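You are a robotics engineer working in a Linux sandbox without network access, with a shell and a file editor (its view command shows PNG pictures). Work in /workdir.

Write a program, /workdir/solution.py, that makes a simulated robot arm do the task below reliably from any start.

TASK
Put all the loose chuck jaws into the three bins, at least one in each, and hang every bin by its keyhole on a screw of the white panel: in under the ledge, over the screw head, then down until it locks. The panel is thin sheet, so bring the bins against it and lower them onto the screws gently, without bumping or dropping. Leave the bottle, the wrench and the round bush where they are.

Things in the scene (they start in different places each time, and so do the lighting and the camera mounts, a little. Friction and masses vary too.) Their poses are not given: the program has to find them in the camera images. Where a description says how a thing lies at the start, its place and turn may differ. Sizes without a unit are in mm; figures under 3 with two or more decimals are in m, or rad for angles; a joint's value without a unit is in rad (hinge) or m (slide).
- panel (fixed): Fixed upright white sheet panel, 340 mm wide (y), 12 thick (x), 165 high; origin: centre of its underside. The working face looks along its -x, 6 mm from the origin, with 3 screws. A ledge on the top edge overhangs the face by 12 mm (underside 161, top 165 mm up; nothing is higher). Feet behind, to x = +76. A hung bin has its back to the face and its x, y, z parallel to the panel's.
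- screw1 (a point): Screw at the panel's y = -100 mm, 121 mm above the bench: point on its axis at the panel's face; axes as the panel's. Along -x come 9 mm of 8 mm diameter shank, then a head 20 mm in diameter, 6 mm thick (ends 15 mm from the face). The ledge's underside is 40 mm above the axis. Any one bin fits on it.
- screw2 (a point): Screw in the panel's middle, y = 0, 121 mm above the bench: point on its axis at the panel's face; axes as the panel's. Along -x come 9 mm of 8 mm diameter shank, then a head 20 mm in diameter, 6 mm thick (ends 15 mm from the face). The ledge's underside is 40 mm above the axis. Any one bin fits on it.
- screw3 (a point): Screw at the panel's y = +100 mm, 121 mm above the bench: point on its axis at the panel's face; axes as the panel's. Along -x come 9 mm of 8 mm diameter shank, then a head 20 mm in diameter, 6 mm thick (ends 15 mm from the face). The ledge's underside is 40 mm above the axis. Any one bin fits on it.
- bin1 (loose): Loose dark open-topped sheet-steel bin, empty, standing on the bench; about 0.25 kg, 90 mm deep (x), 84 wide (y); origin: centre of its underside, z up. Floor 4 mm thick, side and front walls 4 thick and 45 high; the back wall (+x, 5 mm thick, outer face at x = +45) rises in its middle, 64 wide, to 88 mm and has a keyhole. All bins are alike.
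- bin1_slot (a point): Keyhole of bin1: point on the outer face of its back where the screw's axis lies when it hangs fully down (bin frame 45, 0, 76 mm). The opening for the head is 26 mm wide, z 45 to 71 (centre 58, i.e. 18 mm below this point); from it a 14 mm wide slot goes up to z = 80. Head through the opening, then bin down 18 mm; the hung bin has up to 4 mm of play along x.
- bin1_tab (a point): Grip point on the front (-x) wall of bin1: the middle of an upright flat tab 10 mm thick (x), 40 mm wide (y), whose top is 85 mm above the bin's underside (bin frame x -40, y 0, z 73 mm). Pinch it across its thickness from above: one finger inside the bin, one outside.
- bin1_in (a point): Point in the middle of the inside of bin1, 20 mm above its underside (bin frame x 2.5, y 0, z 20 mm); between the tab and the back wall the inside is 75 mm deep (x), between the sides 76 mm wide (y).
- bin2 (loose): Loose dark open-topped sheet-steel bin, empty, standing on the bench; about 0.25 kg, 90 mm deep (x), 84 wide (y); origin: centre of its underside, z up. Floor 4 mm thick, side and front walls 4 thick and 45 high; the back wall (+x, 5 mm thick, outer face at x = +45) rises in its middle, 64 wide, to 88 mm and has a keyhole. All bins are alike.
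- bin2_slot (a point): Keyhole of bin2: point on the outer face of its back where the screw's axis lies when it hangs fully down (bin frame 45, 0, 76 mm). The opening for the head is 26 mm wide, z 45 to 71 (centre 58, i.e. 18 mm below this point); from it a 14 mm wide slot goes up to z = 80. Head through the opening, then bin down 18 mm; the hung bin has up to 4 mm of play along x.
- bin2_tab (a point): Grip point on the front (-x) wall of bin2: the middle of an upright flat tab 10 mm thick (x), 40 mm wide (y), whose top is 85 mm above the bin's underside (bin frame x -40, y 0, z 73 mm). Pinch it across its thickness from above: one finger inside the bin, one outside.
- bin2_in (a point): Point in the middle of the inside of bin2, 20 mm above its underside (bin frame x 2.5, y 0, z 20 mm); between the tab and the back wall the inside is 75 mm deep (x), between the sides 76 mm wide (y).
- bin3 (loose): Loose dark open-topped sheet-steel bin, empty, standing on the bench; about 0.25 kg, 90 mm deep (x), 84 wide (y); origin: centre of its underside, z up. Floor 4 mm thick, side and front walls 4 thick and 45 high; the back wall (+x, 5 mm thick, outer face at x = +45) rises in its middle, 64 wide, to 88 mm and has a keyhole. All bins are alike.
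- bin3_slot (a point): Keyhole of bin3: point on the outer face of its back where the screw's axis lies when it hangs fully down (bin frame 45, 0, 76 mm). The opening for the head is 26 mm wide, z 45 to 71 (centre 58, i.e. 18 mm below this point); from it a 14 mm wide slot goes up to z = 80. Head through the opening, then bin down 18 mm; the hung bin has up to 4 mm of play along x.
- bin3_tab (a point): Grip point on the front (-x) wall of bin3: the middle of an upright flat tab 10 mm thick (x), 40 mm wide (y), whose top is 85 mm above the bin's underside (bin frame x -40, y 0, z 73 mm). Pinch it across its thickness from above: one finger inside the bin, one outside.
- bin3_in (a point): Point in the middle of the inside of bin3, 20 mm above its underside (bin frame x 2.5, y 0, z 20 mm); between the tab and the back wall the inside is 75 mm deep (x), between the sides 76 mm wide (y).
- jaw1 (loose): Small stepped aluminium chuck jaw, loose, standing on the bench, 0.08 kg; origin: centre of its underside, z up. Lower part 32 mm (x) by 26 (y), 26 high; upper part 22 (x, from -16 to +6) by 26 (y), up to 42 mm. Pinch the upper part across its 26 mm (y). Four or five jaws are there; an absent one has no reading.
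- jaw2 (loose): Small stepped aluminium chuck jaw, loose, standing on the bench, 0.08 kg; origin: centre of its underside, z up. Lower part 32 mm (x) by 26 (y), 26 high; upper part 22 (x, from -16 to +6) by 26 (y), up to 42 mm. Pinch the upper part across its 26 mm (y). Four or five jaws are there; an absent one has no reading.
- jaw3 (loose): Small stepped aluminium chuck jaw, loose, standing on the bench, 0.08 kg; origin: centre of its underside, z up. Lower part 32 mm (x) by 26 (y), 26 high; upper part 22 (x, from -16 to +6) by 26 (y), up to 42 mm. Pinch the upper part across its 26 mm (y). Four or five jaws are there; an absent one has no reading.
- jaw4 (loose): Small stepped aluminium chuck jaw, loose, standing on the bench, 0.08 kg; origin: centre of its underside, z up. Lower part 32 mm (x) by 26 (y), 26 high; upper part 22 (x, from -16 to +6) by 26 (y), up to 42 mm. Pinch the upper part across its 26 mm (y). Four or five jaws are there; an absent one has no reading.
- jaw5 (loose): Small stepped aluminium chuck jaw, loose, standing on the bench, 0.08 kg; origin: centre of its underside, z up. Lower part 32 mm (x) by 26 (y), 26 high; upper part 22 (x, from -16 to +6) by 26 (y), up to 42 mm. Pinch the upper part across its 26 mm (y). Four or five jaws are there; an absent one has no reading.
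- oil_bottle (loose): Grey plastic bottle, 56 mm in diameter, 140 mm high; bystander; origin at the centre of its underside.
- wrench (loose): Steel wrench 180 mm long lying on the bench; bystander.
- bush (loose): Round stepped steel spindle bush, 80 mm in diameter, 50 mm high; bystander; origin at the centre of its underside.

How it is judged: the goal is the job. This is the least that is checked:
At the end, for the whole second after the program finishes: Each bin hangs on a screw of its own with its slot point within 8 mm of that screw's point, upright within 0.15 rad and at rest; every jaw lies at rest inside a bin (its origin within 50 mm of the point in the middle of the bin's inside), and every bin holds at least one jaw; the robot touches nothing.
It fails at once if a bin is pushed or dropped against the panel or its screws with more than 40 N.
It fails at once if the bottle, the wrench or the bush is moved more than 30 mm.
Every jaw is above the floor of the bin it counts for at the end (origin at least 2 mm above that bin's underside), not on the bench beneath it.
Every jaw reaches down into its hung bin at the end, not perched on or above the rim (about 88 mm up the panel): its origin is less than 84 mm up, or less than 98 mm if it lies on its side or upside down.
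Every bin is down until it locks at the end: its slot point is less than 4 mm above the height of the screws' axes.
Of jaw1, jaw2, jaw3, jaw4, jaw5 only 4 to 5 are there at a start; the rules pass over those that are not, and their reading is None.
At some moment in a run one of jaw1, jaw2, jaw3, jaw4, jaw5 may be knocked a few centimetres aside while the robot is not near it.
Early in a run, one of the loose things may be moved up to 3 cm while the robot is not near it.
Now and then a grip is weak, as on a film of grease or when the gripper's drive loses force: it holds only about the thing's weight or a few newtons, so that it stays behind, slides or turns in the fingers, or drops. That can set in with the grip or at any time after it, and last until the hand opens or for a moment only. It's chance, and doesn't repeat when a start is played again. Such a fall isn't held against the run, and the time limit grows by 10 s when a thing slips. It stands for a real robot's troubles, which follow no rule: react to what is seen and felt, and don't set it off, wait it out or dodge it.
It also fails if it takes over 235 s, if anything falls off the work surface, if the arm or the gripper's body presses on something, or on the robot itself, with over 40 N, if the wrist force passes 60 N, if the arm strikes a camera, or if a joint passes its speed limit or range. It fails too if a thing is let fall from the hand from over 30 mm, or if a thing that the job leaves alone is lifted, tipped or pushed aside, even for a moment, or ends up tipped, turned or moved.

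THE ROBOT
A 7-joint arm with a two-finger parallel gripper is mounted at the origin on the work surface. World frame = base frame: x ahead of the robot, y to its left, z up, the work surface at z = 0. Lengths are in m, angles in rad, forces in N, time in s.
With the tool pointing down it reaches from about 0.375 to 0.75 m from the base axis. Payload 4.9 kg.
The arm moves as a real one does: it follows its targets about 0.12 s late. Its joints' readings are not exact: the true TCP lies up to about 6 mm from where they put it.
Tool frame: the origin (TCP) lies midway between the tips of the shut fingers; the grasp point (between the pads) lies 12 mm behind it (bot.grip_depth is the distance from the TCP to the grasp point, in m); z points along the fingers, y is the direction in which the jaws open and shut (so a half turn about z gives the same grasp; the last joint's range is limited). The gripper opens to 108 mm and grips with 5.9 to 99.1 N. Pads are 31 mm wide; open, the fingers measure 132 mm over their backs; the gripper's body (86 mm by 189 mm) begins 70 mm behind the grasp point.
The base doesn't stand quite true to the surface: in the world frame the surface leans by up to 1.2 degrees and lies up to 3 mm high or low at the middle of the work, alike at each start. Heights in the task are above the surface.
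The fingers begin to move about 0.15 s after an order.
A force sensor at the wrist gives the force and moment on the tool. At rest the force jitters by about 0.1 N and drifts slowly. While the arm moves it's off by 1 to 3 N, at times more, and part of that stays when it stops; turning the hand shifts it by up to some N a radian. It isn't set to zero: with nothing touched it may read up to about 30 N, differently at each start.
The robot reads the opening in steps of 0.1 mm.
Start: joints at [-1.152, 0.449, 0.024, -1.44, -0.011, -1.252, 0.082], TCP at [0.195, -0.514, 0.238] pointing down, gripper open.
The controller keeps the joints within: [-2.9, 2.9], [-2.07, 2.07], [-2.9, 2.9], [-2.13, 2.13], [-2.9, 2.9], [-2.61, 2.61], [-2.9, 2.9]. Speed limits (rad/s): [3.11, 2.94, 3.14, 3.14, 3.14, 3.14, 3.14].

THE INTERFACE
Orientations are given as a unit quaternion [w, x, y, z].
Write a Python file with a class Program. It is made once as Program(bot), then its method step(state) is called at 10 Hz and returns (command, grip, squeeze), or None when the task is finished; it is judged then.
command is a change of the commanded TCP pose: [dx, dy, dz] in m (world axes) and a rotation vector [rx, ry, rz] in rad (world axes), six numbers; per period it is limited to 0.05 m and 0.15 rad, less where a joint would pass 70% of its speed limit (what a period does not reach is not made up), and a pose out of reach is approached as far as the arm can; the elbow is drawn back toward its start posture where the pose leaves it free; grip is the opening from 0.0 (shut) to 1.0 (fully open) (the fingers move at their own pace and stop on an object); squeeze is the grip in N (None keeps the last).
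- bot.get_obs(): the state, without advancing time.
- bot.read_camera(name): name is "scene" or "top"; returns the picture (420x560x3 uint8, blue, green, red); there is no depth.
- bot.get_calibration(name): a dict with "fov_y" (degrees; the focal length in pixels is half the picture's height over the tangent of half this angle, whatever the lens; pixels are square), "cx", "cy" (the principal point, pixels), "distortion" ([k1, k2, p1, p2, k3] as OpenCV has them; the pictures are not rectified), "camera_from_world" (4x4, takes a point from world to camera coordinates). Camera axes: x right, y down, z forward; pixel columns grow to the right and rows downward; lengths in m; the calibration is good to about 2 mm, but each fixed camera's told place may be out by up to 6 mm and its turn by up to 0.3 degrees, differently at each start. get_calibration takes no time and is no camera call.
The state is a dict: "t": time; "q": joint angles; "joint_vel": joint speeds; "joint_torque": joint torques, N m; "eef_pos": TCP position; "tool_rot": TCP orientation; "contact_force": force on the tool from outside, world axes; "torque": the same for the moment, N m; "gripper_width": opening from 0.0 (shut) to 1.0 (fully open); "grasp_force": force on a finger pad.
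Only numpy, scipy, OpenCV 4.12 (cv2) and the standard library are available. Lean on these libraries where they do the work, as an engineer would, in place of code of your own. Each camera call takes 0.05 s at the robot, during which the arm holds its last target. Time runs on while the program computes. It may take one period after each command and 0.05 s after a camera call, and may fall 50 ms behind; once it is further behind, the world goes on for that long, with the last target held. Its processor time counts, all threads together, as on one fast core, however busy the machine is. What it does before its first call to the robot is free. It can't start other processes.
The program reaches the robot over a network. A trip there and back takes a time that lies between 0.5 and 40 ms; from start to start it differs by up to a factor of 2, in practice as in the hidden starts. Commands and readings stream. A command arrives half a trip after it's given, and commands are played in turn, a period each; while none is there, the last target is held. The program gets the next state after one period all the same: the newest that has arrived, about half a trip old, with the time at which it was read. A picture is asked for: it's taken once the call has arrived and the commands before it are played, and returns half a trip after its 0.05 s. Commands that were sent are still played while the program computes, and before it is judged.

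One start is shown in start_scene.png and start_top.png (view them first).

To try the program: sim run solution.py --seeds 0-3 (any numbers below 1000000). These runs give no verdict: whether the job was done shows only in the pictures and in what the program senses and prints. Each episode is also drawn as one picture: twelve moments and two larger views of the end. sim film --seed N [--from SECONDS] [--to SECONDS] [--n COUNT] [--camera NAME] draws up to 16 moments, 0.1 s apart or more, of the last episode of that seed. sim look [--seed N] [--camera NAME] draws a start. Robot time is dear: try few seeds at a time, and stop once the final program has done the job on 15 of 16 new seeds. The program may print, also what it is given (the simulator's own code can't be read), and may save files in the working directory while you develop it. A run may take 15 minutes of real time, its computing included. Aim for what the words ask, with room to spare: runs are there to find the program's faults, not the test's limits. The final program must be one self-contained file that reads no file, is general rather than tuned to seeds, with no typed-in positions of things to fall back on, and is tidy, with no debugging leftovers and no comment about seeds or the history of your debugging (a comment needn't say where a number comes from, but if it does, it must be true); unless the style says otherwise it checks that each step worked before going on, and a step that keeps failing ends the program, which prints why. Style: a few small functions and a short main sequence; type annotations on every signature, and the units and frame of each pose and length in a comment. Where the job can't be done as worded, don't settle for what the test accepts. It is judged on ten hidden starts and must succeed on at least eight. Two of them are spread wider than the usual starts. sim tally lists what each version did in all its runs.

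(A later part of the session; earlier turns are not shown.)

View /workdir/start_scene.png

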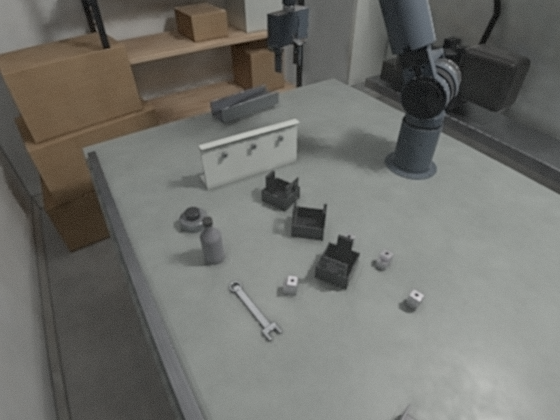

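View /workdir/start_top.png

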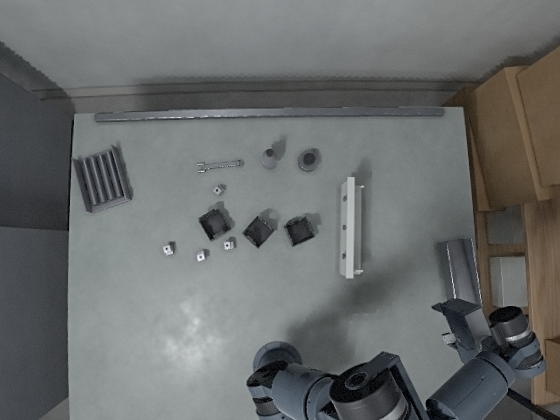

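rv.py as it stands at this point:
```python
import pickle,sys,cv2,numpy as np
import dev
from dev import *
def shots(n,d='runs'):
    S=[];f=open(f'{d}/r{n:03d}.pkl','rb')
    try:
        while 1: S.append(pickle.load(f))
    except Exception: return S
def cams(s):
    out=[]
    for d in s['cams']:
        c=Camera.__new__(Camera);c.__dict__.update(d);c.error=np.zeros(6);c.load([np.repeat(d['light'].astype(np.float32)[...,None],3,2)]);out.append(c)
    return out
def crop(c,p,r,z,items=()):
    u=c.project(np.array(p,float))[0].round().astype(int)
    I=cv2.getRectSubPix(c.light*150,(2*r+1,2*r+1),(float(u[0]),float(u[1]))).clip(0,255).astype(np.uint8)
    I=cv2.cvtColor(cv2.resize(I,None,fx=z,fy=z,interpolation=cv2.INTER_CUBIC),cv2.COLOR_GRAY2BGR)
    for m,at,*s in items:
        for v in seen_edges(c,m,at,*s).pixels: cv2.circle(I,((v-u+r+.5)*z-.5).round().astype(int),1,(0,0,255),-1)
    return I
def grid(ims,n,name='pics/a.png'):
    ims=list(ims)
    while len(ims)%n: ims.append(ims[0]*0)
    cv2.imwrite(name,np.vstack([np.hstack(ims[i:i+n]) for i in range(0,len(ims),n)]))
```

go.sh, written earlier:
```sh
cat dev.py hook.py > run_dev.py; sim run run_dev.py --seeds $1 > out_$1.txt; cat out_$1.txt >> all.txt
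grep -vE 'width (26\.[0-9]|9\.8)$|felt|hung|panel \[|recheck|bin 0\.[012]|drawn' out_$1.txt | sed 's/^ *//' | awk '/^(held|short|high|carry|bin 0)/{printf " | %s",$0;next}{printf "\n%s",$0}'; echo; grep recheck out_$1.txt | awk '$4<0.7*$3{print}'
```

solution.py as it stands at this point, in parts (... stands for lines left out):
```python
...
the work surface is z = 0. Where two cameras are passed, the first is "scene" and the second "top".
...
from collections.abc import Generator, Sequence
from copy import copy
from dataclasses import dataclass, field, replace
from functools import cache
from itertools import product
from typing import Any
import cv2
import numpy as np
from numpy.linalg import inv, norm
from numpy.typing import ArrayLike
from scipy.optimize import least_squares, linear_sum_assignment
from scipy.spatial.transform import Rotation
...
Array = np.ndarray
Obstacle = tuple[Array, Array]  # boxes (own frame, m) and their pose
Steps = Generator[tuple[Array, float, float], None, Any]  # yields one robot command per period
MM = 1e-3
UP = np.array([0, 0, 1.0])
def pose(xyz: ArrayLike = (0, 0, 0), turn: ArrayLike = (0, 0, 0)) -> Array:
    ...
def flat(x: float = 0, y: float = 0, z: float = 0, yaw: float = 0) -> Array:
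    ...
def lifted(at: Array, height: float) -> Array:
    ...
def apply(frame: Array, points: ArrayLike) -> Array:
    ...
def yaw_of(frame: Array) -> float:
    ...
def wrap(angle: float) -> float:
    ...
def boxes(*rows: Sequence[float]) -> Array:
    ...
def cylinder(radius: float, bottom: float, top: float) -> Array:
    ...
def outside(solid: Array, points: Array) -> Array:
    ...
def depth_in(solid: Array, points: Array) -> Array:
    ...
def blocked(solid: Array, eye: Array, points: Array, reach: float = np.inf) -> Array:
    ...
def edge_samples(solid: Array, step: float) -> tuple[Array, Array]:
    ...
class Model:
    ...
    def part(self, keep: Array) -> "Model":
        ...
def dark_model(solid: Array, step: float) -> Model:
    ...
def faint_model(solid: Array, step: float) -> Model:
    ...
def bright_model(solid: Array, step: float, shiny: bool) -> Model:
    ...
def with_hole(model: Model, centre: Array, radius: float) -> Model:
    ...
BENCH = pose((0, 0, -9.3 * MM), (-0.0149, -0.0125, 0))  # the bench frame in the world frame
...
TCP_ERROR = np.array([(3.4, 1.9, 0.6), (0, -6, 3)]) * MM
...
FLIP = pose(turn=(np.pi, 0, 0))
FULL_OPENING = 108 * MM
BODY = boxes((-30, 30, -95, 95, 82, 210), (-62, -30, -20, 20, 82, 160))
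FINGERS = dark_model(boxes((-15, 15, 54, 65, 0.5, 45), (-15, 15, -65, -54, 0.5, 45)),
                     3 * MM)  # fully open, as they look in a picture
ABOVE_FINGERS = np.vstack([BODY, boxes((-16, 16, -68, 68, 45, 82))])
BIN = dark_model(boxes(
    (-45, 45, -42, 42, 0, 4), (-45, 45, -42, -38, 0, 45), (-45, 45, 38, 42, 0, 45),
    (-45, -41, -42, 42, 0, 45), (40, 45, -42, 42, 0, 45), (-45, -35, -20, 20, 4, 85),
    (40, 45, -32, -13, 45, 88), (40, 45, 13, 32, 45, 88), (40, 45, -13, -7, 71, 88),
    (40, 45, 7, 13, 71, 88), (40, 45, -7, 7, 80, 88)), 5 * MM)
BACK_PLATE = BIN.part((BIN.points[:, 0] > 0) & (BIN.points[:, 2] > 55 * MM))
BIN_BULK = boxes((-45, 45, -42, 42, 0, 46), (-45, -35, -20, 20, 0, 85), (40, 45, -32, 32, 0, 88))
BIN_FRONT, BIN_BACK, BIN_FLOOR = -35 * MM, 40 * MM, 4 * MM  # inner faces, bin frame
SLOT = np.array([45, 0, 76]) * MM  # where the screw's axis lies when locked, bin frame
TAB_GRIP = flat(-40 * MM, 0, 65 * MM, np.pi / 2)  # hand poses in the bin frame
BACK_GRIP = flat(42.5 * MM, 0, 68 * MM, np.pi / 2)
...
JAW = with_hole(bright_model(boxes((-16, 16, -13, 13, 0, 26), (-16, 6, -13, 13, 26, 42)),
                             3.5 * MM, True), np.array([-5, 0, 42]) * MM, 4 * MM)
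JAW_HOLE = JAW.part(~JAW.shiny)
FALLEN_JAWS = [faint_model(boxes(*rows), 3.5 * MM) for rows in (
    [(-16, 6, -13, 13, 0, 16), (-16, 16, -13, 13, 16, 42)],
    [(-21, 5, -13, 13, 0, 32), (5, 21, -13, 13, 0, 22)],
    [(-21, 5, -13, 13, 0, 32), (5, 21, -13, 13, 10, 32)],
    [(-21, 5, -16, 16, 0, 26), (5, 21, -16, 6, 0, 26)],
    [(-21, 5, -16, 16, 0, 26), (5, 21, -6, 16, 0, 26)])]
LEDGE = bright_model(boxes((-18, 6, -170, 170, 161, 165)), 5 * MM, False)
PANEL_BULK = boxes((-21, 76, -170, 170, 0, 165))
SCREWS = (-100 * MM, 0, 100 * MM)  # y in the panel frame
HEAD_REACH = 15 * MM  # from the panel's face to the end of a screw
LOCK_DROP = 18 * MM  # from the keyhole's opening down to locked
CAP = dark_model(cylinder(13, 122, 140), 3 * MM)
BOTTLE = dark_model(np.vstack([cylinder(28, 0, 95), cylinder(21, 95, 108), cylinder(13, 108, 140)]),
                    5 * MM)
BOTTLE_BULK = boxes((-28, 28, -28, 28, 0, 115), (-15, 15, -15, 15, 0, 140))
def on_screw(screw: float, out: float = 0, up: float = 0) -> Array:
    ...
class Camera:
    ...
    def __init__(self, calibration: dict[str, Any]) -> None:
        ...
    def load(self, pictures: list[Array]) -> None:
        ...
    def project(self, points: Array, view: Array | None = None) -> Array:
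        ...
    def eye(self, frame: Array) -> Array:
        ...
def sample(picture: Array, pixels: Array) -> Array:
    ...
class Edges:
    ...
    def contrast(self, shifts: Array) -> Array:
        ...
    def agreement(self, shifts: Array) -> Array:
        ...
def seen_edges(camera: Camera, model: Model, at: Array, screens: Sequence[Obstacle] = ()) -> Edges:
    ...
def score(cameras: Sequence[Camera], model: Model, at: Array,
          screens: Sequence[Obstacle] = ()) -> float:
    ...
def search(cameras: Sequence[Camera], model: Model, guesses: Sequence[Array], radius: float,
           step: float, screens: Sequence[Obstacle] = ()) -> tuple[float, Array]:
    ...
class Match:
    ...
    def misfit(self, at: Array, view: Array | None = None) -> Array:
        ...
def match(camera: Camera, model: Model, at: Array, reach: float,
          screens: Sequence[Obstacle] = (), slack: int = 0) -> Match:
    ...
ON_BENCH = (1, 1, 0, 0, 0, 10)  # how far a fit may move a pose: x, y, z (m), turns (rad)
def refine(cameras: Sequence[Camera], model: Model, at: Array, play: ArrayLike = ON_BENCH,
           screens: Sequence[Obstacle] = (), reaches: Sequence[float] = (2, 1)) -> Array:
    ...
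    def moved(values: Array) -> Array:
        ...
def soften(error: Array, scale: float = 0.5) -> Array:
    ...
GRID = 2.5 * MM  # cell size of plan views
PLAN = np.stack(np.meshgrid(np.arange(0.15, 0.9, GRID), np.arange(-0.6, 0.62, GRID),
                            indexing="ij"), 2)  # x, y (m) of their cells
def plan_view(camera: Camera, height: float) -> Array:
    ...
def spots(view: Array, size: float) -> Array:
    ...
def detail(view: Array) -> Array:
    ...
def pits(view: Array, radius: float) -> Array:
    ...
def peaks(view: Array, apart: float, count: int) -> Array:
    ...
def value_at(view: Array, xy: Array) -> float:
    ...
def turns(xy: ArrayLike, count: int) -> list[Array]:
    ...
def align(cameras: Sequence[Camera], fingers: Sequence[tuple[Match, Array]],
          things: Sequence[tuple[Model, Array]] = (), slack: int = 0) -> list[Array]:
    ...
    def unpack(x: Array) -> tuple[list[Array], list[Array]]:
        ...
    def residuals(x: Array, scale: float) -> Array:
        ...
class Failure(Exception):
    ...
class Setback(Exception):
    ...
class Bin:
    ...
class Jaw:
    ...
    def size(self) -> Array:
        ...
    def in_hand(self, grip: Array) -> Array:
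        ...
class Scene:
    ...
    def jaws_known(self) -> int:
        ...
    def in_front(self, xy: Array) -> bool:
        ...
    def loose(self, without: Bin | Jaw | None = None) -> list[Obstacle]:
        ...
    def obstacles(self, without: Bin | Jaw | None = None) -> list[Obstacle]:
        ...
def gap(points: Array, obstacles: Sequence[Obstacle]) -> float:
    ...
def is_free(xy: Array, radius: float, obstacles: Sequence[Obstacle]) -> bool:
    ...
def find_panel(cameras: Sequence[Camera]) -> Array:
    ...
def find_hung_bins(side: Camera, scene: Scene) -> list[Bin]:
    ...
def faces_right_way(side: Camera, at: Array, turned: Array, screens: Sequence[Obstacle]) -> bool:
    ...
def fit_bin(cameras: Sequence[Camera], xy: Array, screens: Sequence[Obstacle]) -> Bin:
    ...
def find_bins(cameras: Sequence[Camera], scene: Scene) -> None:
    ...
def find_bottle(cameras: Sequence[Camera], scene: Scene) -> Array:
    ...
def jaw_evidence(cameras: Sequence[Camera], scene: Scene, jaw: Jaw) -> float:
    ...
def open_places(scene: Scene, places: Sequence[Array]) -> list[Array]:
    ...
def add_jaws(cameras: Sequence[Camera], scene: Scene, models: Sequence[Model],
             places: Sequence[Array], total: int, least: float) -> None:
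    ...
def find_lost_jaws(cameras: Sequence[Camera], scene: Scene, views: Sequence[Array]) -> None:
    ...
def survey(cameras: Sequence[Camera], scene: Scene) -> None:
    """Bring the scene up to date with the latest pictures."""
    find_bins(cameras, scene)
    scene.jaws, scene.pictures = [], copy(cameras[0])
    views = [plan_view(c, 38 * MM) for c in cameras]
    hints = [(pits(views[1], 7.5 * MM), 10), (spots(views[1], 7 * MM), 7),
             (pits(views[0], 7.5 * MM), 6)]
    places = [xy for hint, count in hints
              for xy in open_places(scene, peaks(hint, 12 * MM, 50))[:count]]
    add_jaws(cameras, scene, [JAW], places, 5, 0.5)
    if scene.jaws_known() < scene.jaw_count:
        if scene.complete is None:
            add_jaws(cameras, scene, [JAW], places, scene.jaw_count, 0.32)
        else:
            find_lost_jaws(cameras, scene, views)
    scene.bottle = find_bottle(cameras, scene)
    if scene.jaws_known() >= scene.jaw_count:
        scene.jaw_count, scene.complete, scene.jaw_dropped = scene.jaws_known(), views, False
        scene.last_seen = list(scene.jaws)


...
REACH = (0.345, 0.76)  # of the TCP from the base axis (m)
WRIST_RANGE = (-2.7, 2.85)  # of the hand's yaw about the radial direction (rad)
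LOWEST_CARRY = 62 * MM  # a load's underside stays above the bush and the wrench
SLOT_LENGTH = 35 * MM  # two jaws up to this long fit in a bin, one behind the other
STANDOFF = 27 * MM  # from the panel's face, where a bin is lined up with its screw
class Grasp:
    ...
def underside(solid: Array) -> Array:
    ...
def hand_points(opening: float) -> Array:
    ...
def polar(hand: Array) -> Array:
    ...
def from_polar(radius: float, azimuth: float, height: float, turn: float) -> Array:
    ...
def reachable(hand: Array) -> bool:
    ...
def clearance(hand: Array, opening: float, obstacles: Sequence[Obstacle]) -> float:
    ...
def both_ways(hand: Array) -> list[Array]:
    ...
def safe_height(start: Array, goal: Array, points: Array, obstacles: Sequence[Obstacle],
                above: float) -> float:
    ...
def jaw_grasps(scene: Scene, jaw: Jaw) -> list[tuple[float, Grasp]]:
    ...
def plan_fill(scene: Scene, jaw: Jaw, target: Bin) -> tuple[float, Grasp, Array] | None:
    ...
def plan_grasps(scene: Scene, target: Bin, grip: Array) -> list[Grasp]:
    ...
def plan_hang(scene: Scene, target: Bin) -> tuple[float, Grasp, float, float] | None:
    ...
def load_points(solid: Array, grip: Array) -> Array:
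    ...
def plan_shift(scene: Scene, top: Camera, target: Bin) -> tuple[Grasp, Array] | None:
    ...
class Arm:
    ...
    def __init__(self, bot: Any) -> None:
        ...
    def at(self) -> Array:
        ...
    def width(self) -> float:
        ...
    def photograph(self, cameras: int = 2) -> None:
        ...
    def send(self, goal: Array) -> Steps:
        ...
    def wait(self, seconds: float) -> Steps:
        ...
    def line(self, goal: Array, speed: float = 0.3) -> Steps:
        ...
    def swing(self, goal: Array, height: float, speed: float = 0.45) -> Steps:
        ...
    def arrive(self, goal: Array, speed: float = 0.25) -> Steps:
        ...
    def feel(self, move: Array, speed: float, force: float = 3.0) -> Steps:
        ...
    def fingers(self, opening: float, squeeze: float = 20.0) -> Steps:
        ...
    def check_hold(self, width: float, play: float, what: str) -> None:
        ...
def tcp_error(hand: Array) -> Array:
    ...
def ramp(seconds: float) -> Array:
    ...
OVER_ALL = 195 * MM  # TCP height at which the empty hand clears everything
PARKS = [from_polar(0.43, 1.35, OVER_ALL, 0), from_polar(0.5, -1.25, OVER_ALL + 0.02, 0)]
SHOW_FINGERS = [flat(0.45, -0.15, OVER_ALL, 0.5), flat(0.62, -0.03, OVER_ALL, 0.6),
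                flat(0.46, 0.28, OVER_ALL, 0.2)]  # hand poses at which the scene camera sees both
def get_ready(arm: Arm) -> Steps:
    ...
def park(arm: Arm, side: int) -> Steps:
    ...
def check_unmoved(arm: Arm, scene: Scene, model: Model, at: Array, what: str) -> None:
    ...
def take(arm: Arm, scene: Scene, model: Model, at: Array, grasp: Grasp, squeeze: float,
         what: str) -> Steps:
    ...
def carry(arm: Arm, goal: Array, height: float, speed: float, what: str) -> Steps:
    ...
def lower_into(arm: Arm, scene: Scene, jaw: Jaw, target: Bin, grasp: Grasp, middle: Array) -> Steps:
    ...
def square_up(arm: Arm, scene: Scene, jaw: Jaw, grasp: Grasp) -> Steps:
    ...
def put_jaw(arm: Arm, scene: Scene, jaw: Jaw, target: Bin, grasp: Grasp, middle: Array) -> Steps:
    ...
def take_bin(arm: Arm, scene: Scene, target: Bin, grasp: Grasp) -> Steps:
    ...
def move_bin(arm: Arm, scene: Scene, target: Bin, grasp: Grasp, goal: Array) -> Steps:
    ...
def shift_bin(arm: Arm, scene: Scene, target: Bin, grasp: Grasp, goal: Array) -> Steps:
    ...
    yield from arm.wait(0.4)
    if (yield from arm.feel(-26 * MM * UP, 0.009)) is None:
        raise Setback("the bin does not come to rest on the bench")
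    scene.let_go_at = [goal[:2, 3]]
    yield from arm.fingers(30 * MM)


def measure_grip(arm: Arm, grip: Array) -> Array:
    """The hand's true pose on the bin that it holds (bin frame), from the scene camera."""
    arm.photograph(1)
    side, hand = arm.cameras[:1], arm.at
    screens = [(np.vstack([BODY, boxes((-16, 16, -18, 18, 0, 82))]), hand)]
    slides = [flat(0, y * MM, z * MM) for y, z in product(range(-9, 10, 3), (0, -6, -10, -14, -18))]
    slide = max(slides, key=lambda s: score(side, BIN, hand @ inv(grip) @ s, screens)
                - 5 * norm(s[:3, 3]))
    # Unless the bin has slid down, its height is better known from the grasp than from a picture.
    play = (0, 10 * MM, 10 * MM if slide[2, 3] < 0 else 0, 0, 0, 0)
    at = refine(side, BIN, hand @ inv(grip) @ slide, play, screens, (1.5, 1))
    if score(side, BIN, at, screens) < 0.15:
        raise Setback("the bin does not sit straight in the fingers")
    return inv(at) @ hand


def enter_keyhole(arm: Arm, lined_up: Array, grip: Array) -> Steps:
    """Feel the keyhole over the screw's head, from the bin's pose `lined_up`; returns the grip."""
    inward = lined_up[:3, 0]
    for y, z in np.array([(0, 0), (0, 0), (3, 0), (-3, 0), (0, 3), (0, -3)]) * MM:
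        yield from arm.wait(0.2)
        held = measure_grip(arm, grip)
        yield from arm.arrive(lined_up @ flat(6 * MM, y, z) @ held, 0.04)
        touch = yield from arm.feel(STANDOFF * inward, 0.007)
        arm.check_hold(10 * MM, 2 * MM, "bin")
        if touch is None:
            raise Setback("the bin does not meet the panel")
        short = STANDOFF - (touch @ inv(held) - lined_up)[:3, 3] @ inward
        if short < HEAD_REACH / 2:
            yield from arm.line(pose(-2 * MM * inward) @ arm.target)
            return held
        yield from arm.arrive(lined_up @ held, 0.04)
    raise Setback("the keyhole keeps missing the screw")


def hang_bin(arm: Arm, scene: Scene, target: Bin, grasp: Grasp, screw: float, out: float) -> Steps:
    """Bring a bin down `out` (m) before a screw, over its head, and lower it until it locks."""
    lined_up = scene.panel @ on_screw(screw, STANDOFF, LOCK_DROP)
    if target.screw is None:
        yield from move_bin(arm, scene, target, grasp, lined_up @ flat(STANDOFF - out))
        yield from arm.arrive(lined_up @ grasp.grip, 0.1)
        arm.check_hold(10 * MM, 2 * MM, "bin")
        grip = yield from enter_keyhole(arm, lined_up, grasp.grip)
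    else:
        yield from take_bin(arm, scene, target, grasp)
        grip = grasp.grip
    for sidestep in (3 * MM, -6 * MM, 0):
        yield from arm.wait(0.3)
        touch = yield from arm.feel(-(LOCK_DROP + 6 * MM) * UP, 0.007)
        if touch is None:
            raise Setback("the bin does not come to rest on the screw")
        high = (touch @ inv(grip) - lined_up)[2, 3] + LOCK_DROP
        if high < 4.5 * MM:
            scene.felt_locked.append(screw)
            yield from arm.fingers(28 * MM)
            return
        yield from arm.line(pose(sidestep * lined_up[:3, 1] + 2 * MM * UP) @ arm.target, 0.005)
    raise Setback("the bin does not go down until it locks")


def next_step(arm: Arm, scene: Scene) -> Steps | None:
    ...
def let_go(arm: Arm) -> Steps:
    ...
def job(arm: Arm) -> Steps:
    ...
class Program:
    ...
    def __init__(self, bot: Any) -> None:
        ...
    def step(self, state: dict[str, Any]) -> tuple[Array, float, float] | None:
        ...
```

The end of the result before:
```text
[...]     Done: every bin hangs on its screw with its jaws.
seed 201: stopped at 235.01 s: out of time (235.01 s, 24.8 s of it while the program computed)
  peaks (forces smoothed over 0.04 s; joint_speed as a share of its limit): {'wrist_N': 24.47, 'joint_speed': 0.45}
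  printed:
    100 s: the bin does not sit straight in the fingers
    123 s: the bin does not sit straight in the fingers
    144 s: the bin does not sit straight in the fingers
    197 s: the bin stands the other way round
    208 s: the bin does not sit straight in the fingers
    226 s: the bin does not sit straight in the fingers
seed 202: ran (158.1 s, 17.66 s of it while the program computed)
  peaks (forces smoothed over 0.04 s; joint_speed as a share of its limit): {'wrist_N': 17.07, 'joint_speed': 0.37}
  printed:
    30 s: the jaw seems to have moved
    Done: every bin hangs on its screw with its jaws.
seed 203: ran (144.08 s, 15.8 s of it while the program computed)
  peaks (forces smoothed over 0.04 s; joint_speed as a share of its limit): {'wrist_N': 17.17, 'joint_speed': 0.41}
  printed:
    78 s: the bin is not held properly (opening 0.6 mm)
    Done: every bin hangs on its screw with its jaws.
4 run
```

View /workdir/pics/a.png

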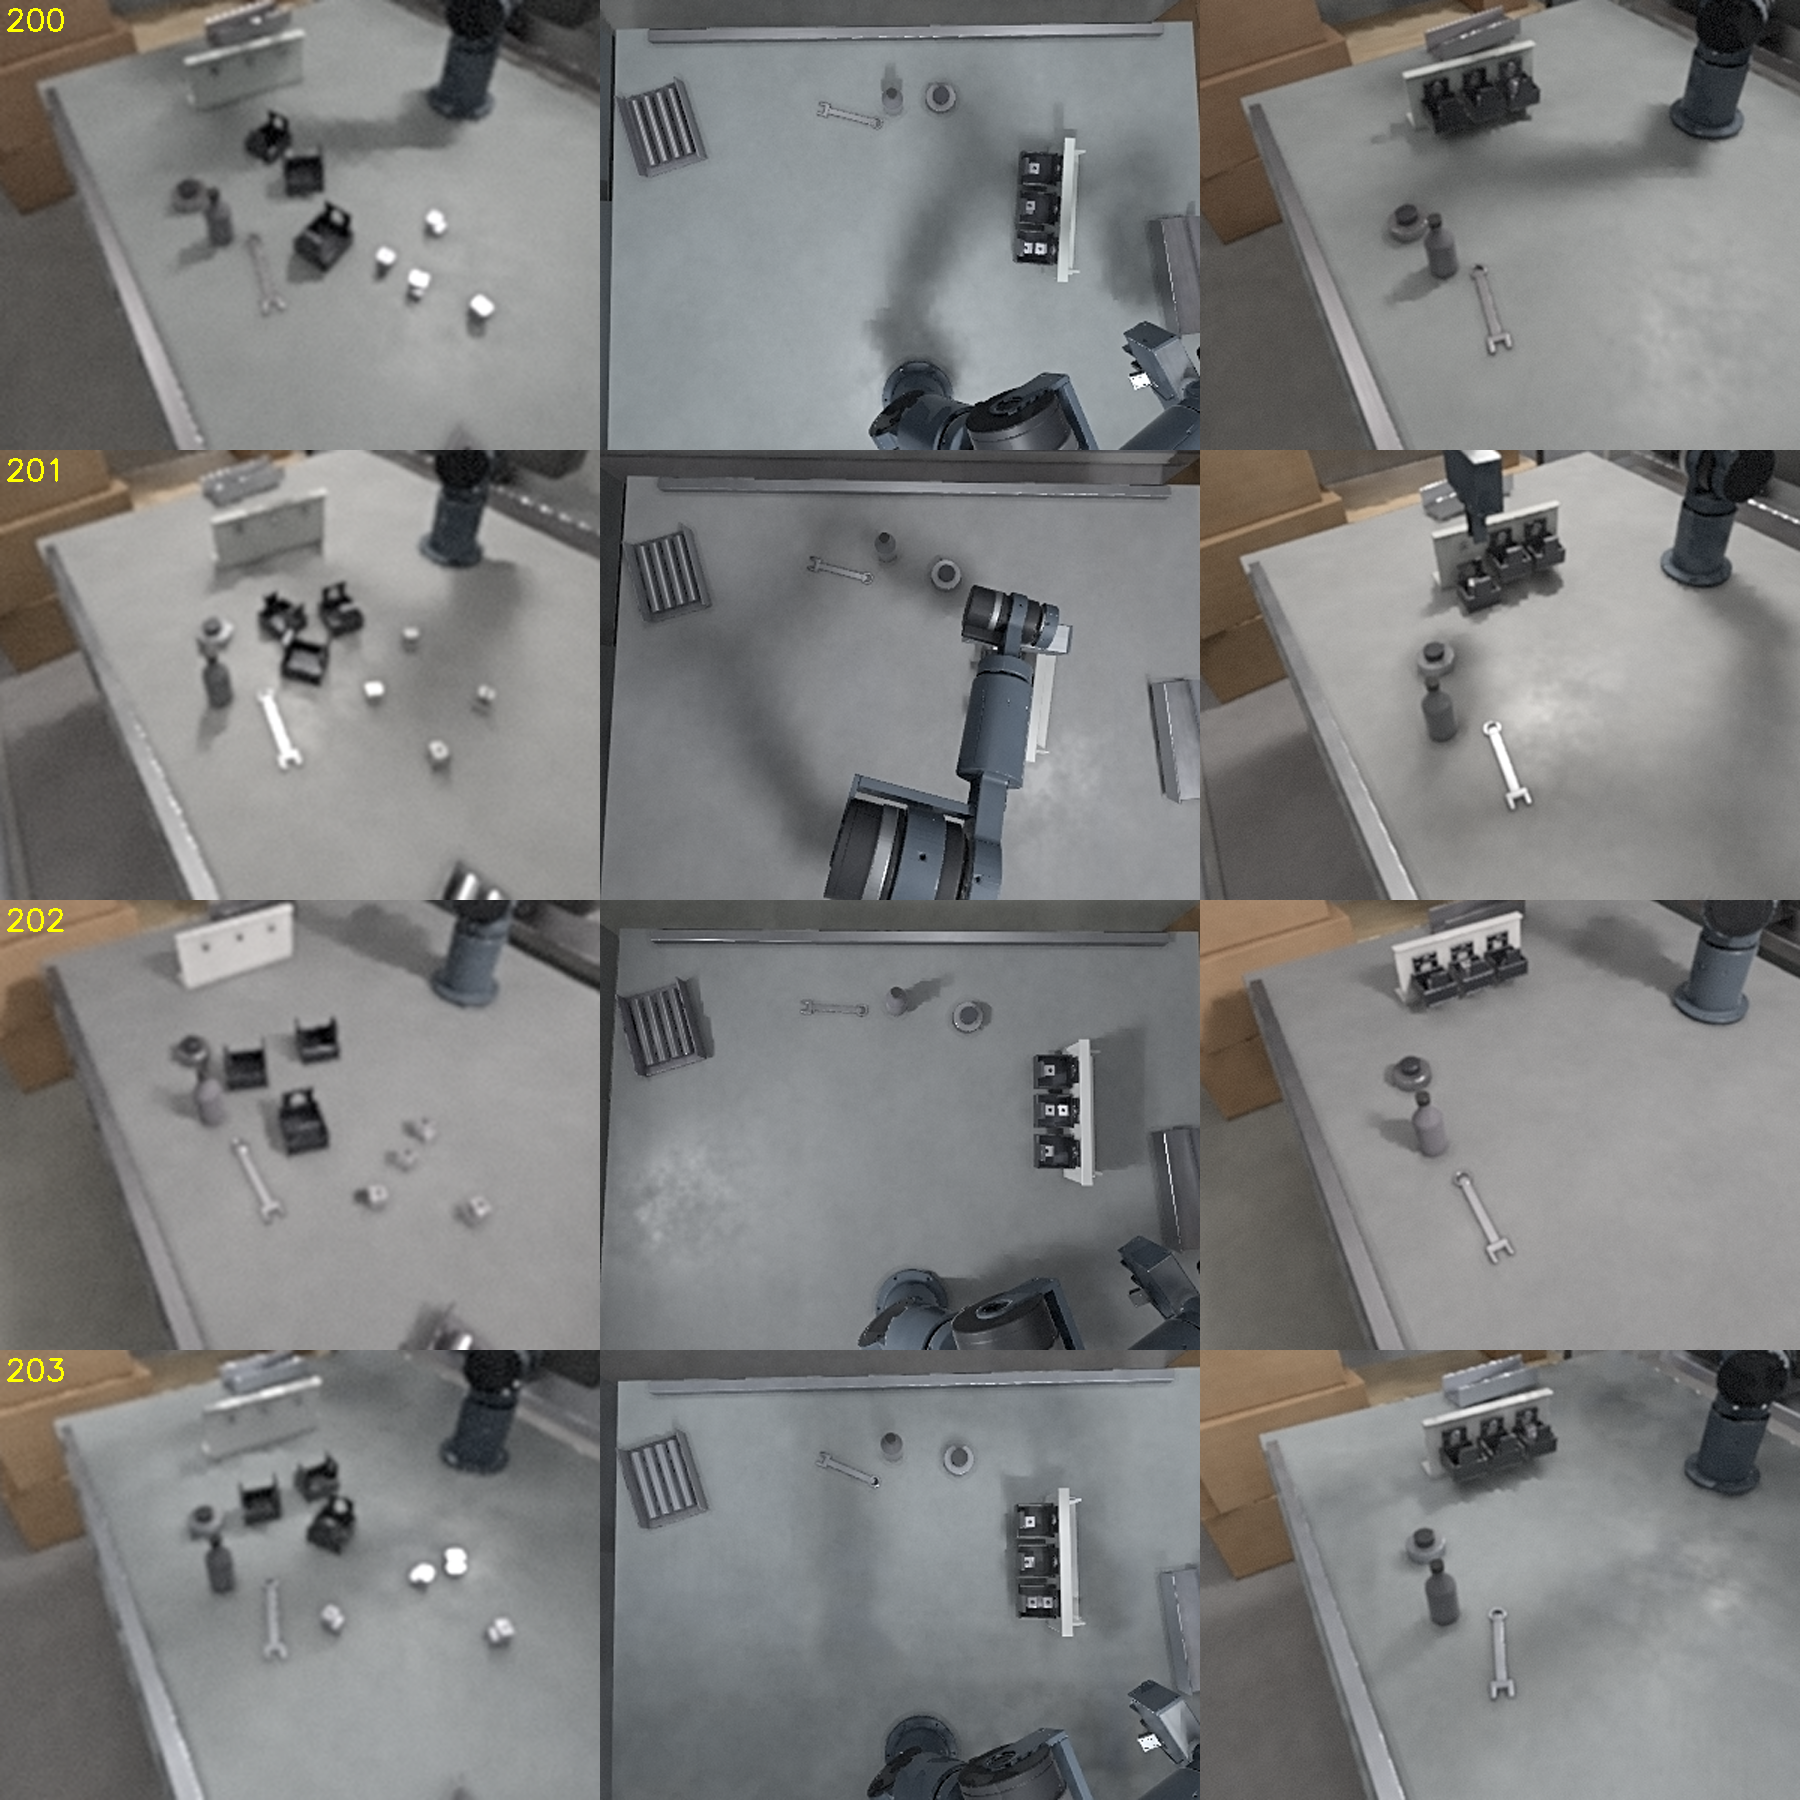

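```bash
cd /workdir; export OMP_NUM_THREADS=1 OPENBLAS_NUM_THREADS=1; cat >> hook.py <<'E'
_s2=Program.step
Program.step=lambda self,st: None if st['t']>150 else _s2(self,st)
E
sh go.sh 201; cp hook0.py hook.py; cat > t26.py <<'E'
from rv import *
import io,contextlib
def held(n):
    S=shots(n)
    with contextlib.redirect_stdout(io.StringIO()):
        C=cams([s for s in S if s['n']==2][1]);P=refine(C,LEDGE,find_panel(C))
    for s in S:
        if s['n']==1 and abs(s['w']-.0098)<.001:
            g=min(both_ways(TAB_GRIP),key=lambda g:abs(wrap(yaw_of(s['at']@inv(g))-yaw_of(P))))
            yield s,cams(s)[0],g,P
if __name__=='__main__':
  ims=[]
  for n in(20,18):
    for s,c,g,P in held(n):
        at=s['at']@inv(g);sc=[(np.vstack([BODY, boxes((-16, 16, -18, 18, 0, 82))]), s['at'])]
        ims+=[crop(c,at[:3,3]+[0,0,.05],36,6),crop(c,at[:3,3]+[0,0,.05],36,6,[(BIN,at,sc)])]
  grid(ims,4)
E
python3 t26.py
```

View /workdir/pics/a.png

```text

seed 201: ran (151.37 s, 14.57 s of it while the program computed)
peaks (forces smoothed over 0.04 s; joint_speed as a share of its limit): {'wrist_N': 9.14, 'joint_speed': 0.44}
printed:
file runs/r020.pkl | bin 0.66 [0.458 0.049] | bin 0.6 [ 0.579 -0.02 ] | bin 0.57 [0.608 0.122] | bin 0.31 [ 0.341 -0.241]
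jaw 0.43 0 [0.727 0.148]
bottle [(0.83, 0.798, 0.08), (0.83, 0.798, 0.08), (0.29, 0.615, -0.248), (0.28, 0.618, -0.248)]
cams [array([ 0.6, -0.2, -0.3,  0.4,  0.1,  0.4]), array([-0.2,  0.2,  0.3, -0.1, -0.4, -0. ])] [(63, 0.19), (73, 0.21), (69, 0.23)]
jaw 0.42 0 [0.727 0.148]
13.2 put_jaw [0, 0, 0] 4
jaw 0.42 0 [0.727 0.148]
27.7 put_jaw [0, 0, 1] 4
jaw 0.42 0 [0.727 0.148]
42.3 put_jaw [0, 0, 2] 4
jaw 0.42 0 [0.727 0.148]
jaw 0.42 0 [0.727 0.148]
56.4 put_jaw [1, 0, 2] 4
jaw 0.42 0 [0.727 0.148]
jaw 0.41 0 [0.727 0.148]
70.8 hang_bin [1, 1, 2] 4 | carry height 0.127 0.034 [ 0.48  0.19  0.06 -0.42] | held 0.34 [-0.  -0.6  0.9] 120 | short -1.7 | high 0.5
jaw 0.42 0 [0.727 0.148]
jaw 0.41 0 [0.727 0.148]
89.6 hang_bin [1, 1, 2] 4 | carry height 0.176 0.034 [ 0.64  0.13  0.06 -2.63] | held 0.19 [ 0.  -6.8 -6.2] 63 | short 13.0 | held 0.19 [-0.  -8.4 -6.6] 53 | short 13.0 | held 0.18 [ 0.  -7.8  0. ] 65 | short 13.0 | held 0.19 [ 0.  -8.5  0. ] 57 | short 13.0 | held 0.21 [  0.  -10.3  -5.1] 59 | short 12.9 | held 0.22 [ 0.  -9.8 -2.7] 58 | short 13.0
121 s: the keyhole keeps missing the screw | bin 0.42 [ 0.56  -0.227] | bin 0.41 [ 0.566 -0.209]
jaw 0.42 0 [0.727 0.148]
jaw 0.42 0 [0.727 0.148]
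134.2 hang_bin [1, 1, 2] 4 | carry height 0.127 0.058 [ 0.6  -0.3   0.06  0.11] | held 0.19 [  0.   -7.6 -15.6] 57 | short 12.9 | held 0.16 [ 0.  -6.2  0. ] 79 | short -1.9
1 run
```

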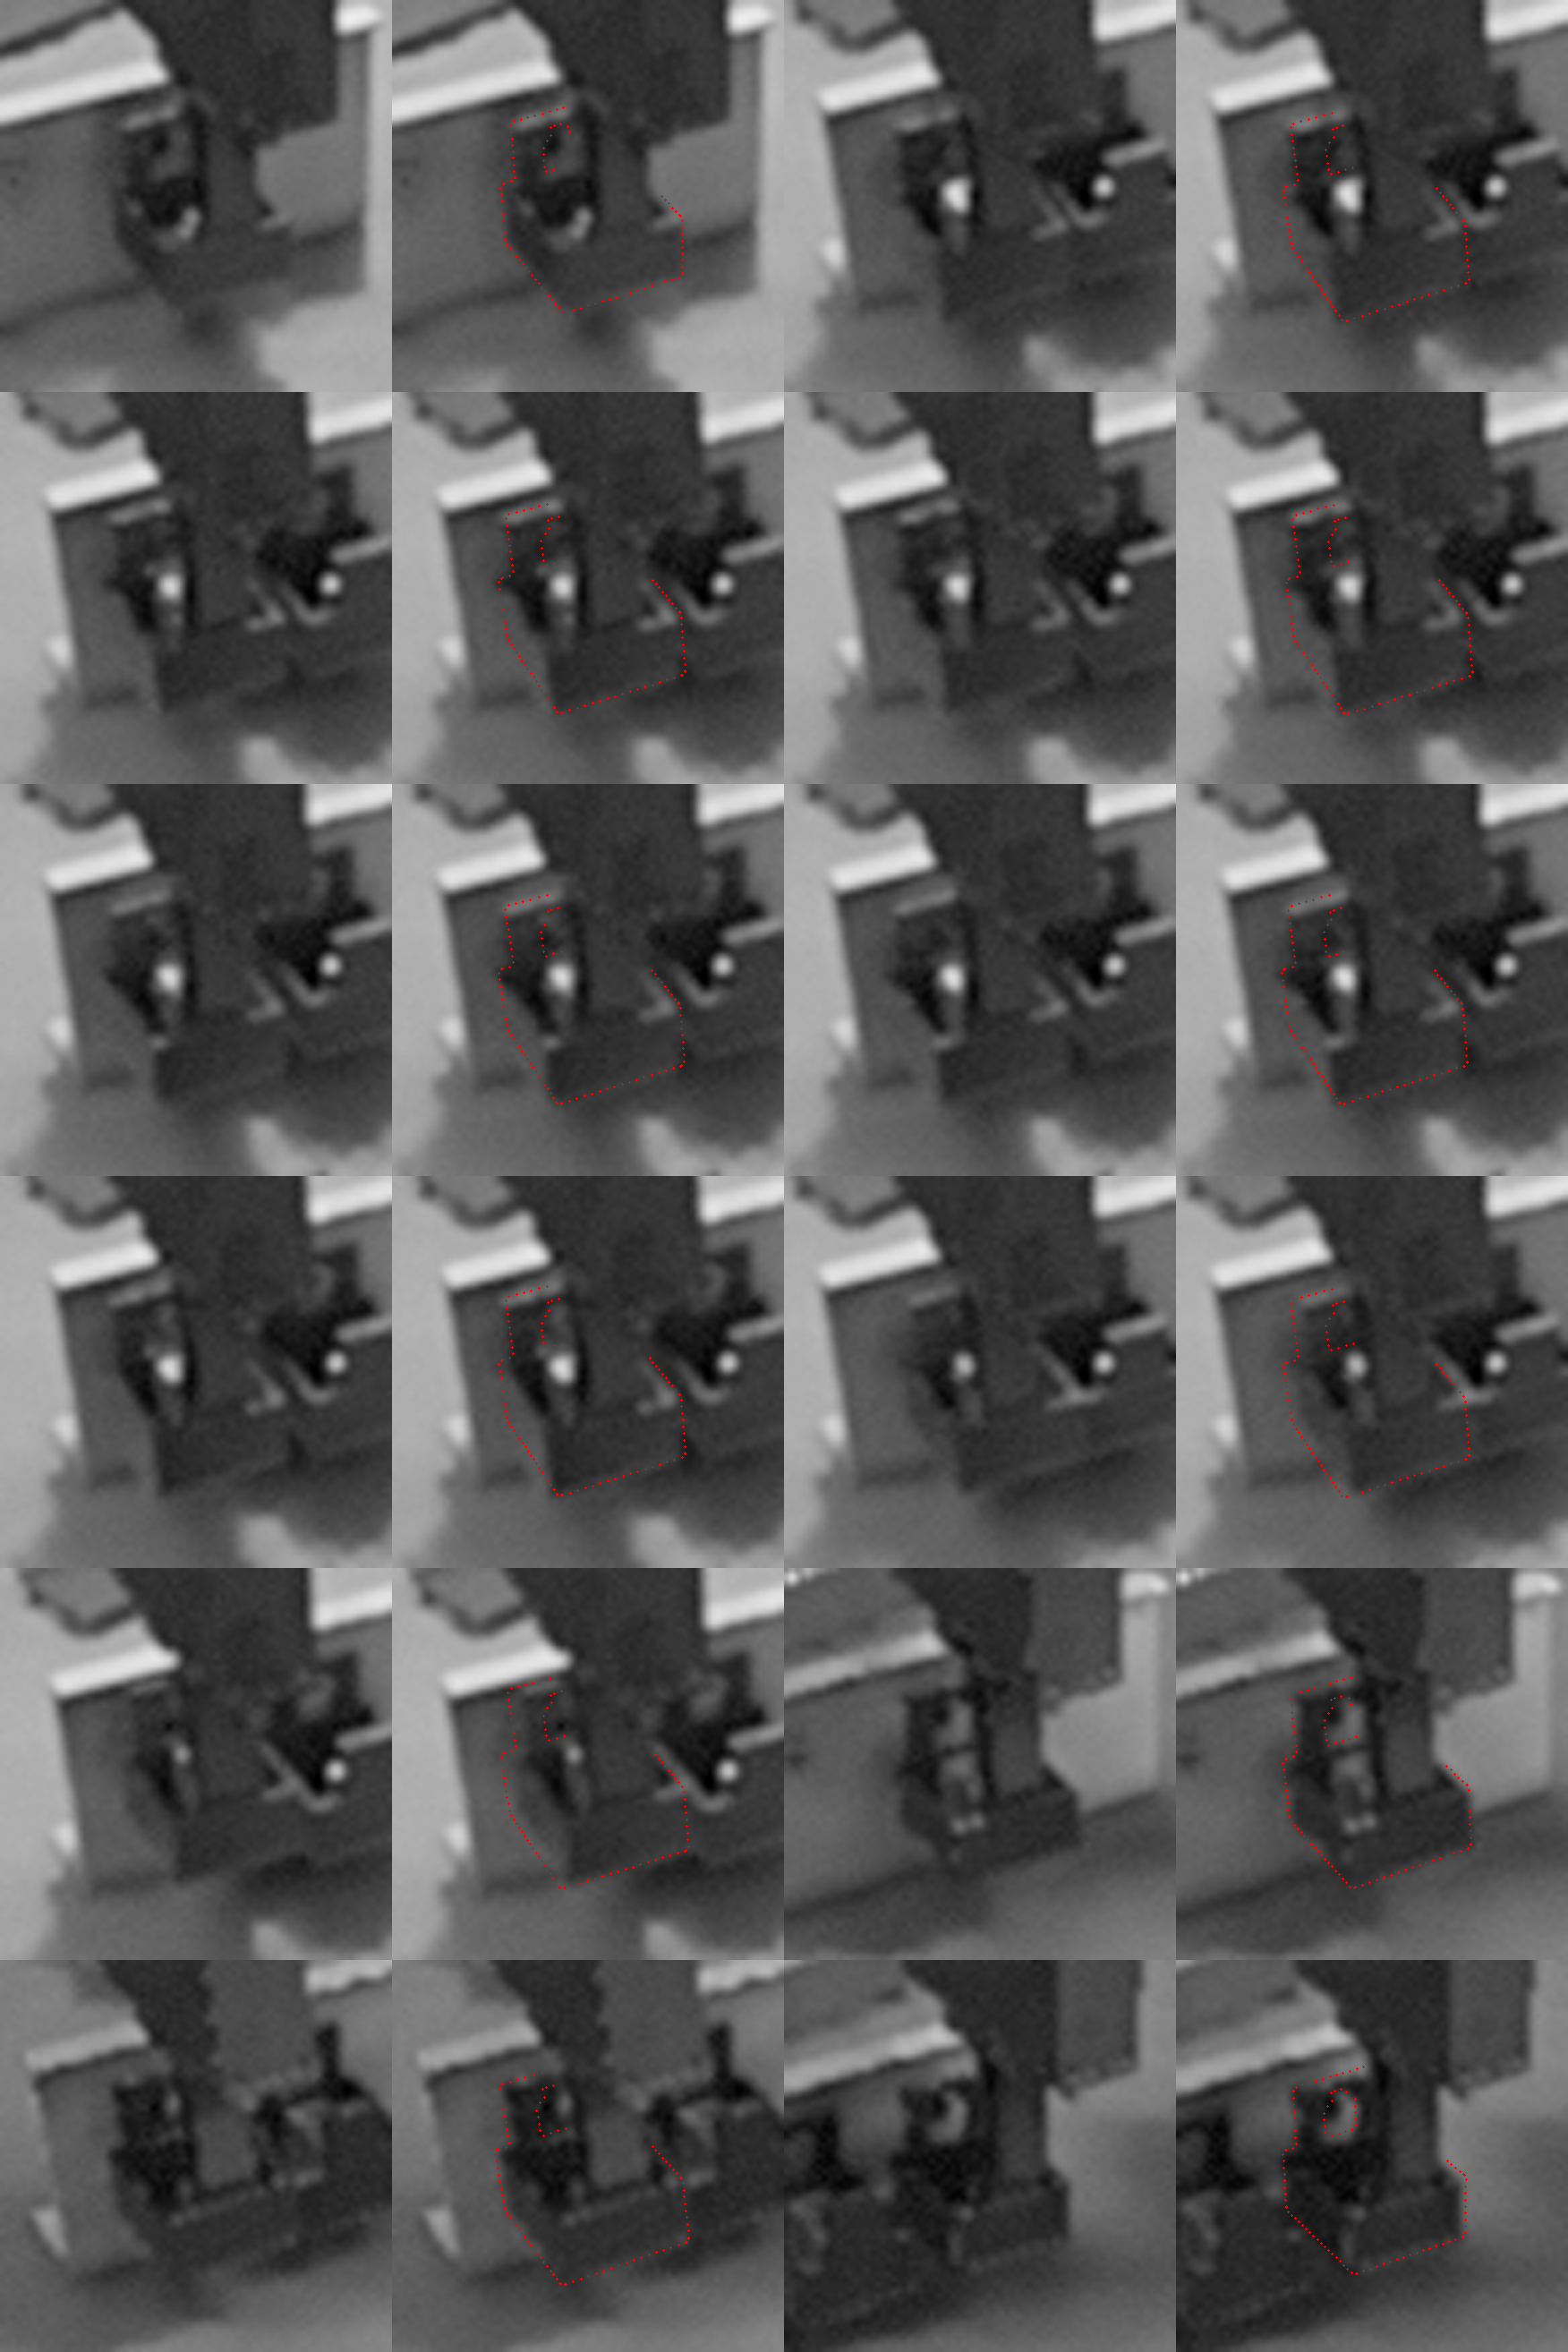

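```bash
cd /workdir; export OMP_NUM_THREADS=1 OPENBLAS_NUM_THREADS=1; cat > e16.py <<'E'
exec(open('ed.py').read())
rep("places, 5, 0.5)","places, 5, 0.54)")
rep('''def measure_grip(arm: Arm, grip: Array) -> Array:
    """The hand's true pose on the bin that it holds (bin frame), from the scene camera."""''','''def measure_grip(arm: Arm, scene: Scene, grip: Array) -> Array:
    """The hand's pose on the held bin (bin frame) as seen, or `grip` if the picture is unclear."""''')
rep('''0, 82))]), hand)]
''','''0, 82))]), hand)]
    screens += [(BIN_BULK, b.at) for b in scene.bins if b.screw is not None]
''')
between('''    if score(side, BIN, at, screens) < 0.15''','''        touch = yield from arm.feel(STANDOFF''','''    return inv(at) @ hand if score(side, BIN, at, screens) > 0.33 else grip


def enter_keyhole(arm: Arm, scene: Scene, lined_up: Array, grip: Array) -> Steps:
    """Feel the keyhole over the screw's head, from the bin's pose `lined_up`; returns the grip.

    The grip is first taken to be as seen, then as grasped, then a little to each side of those.
    """
    inward, tried = lined_up[:3, 0], []
    offsets = np.array([(0, 0), (1, 0), (-1, 0), (0, 1), (0, -1), (2, 0), (-2, 0)]) * 3.5 * MM
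    for _ in range(5):
        yield from arm.wait(0.2)
        guesses = [flat(0, *offset) @ base
                   for offset, base in product(offsets, (measure_grip(arm, scene, grip), grip))]
        held = next(g for g in guesses if all(norm((g - t)[:3, 3]) > 1.7 * MM for t in tried))
        tried.append(held)
        yield from arm.arrive(lined_up @ flat(6 * MM) @ held, 0.04)
''')
rep("enter_keyhole(arm, lined_up, grasp.grip)","enter_keyhole(arm, scene, lined_up, grasp.grip)")
save()
E
python3 e16.py; cat > t27.py <<'E'
from t26 import *
from types import SimpleNamespace as N
for n in (3,4,5,6,7,8,9,17,18,19,20):
    S=shots(n);print('run',n)
    for s,c,g,P in held(n):
        prev=[q for q in S if q['n']==2 and q['t']<s['t']][-1]
        sc=Scene(P)
        with contextlib.redirect_stdout(io.StringIO()): sc.bins=find_hung_bins(cams(prev)[0],sc)
        a=N(photograph=lambda k:0,cameras=[c],at=s['at'])
        with contextlib.redirect_stdout(io.StringIO()) as o:
            measure_grip(a,Scene(P),g);measure_grip(a,sc,g)
        print(round(s['t']),len(sc.bins),round(polar(s['at'])[3],1),o.getvalue().replace('\n',' |'))
E
python3 t27.py
```

```text
run 3
73 0 -0.0    held 0.67 [-0.   2.1  0. ] 128 |   held 0.67 [-0.   2.1  0. ] 128 |
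93 1 -0.0    held 0.63 [ 0.  -4.1 -0. ] 119 |   held 0.63 [ 0.  -4.1 -0. ] 119 |
129 2 -0.0    held 0.38 [ -0.    9.8 -19.9] 100 |   held 0.45 [ 0.   9.1 -0. ] 78 |
133 2 -0.0    held 0.51 [-0.   9.3 -0. ] 102 |   held 0.49 [-0.   9.3 -0. ] 90 |
run 4
111 0 0.4    held 0.63 [ 0.  -3.3  0. ] 161 |   held 0.63 [ 0.  -3.3  0. ] 161 |
130 1 0.4    held 0.57 [ 0.  -3.4  0. ] 141 |   held 0.63 [-0.  -3.4  0. ] 137 |
151 2 0.5    held 0.63 [ 0.  -0.8  0. ] 158 |   held 0.71 [ 0.  -0.5  0. ] 139 |
run 5
96 0 0.0    held 0.57 [ 0.  -1.2  0. ] 137 |   held 0.57 [ 0.  -1.2  0. ] 137 |
117 1 0.0    held 0.3 [-0.   0.3  0. ] 96 |   held 0.37 [-0.   0.2  0. ] 88 |
152 2 0.0    held 0.36 [-0.  -2.6 -0. ] 95 |   held 0.4 [ 0.  -2.7 -0. ] 91 |
run 6
72 0 0.2    held 0.65 [ 0.   0.7 -0. ] 145 |   held 0.65 [ 0.   0.7 -0. ] 145 |
93 1 0.2    held 0.54 [-0.   1.9  0. ] 132 |   held 0.6 [-0.   2.2 -0. ] 110 |
114 2 0.2    held 0.45 [ 0.   0.3 -0. ] 124 |   held 0.51 [ 0.   0.1 -0. ] 110 |
run 7
88 0 0.5    held 0.72 [-0.  -0.9 -0. ] 152 |   held 0.72 [-0.  -0.9 -0. ] 152 |
107 1 0.4    held 0.52 [0.  1.7 0. ] 124 |   held 0.63 [0.  1.7 0. ] 123 |
128 2 0.6    held 0.6 [ 0.   1.1 -0. ] 139 |   held 0.69 [ 0.   1.3 -0. ] 123 |
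run 8
105 0 0.2    held 0.67 [ 0.  -1.2  0. ] 144 |   held 0.67 [ 0.  -1.2  0. ] 144 |
108 0 0.2    held 0.66 [-0.  -1.2  0. ] 143 |   held 0.66 [-0.  -1.2  0. ] 143 |
130 1 0.2    held 0.55 [-0.  2.  0.] 134 |   held 0.63 [ 0.   1.9 -1.5] 119 |
152 2 0.2    held 0.44 [-0.  -0.1 -0. ] 119 |   held 0.5 [-0.  -0.3 -0. ] 109 |
run 9
137 0 0.3    held 0.63 [ 0.  -2.1  0. ] 152 |   held 0.63 [ 0.  -2.1  0. ] 152 |
140 0 0.3    held 0.59 [-0. -2.  0.] 146 |   held 0.59 [-0. -2.  0.] 146 |
162 1 0.4    held 0.44 [-0.  -0.7  0. ] 137 |   held 0.53 [-0.  -0.5  0. ] 129 |
202 2 0.3    held 0.46 [ 0.  -1.2 -0. ] 121 |   held 0.53 [ 0.  -1.3 -0. ] 117 |
run 17
134 0 0.1    held 0.42 [0.  3.4 0. ] 129 |   held 0.42 [0.  3.4 0. ] 129 |
153 1 0.1    held 0.32 [-0.  -0.6  0. ] 101 |   held 0.32 [-0.  -0.6  0. ] 101 |
187 2 0.0    held 0.3 [ 0.  -1.6  0. ] 101 |   held 0.3 [ 0.  -1.6  0. ] 101 |
run 18
79 0 0.3    held 0.51 [ 0.  -1.2  0. ] 144 |   held 0.51 [ 0.  -1.2  0. ] 144 |
108 1 0.3    held 0.21 [ 0.  -2.1 -1.1] 99 |   held 0.31 [ 0.  -1.9 -0. ] 95 |
131 2 0.4    held 0.37 [0.  1.9 0. ] 117 |   held 0.38 [0.  1.8 0. ] 95 |
run 19
113 0 0.5    held 0.73 [ 0.   2.8 -0. ] 155 |   held 0.73 [ 0.   2.8 -0. ] 155 |
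133 1 0.4    held 0.55 [ 0.  -1.8 -0. ] 135 |   held 0.62 [ 0.  -1.8 -0. ] 130 |
154 2 0.6    held 0.66 [ 0.  -2.5  0. ] 158 |   held 0.73 [ 0.  -2.2  0. ] 132 |
run 20
78 0 0.2    held 0.34 [ 0.  -0.6  0.9] 120 |   held 0.34 [ 0.  -0.6  0.9] 120 |
99 1 0.2    held 0.19 [ 0.  -6.8 -6.2] 63 |   held 0.15 [ 0.   2.  -5.6] 59 |
103 1 0.2    held 0.19 [-0.  -8.4 -6.6] 53 |   held 0.27 [  0.   -8.5 -18.2] 61 |
106 1 0.2    held 0.18 [ 0.  -7.8  0. ] 65 |   held 0.31 [  0.   -8.6 -24. ] 74 |
110 1 0.2    held 0.19 [ 0.  -8.5  0. ] 57 |   held 0.3 [ -0.   -6.3 -22.3] 79 |
114 1 0.2    held 0.21 [  0.  -10.3  -5.1] 59 |   held 0.25 [  0.  -10.1  -9.3] 56 |
117 1 0.2    held 0.22 [ 0.  -9.8 -2.7] 58 |   held 0.24 [  0.   -9.9 -14.4] 43 |
140 1 0.2    held 0.19 [ -0.   -7.6 -15.6] 57 |   held 0.16 [ 0.  -8.3 -4.7] 73 |
144 1 0.2    held 0.16 [ 0.  -6.3  0. ] 79 |   held 0.28 [-0.  -6.2  0. ] 73 |
```

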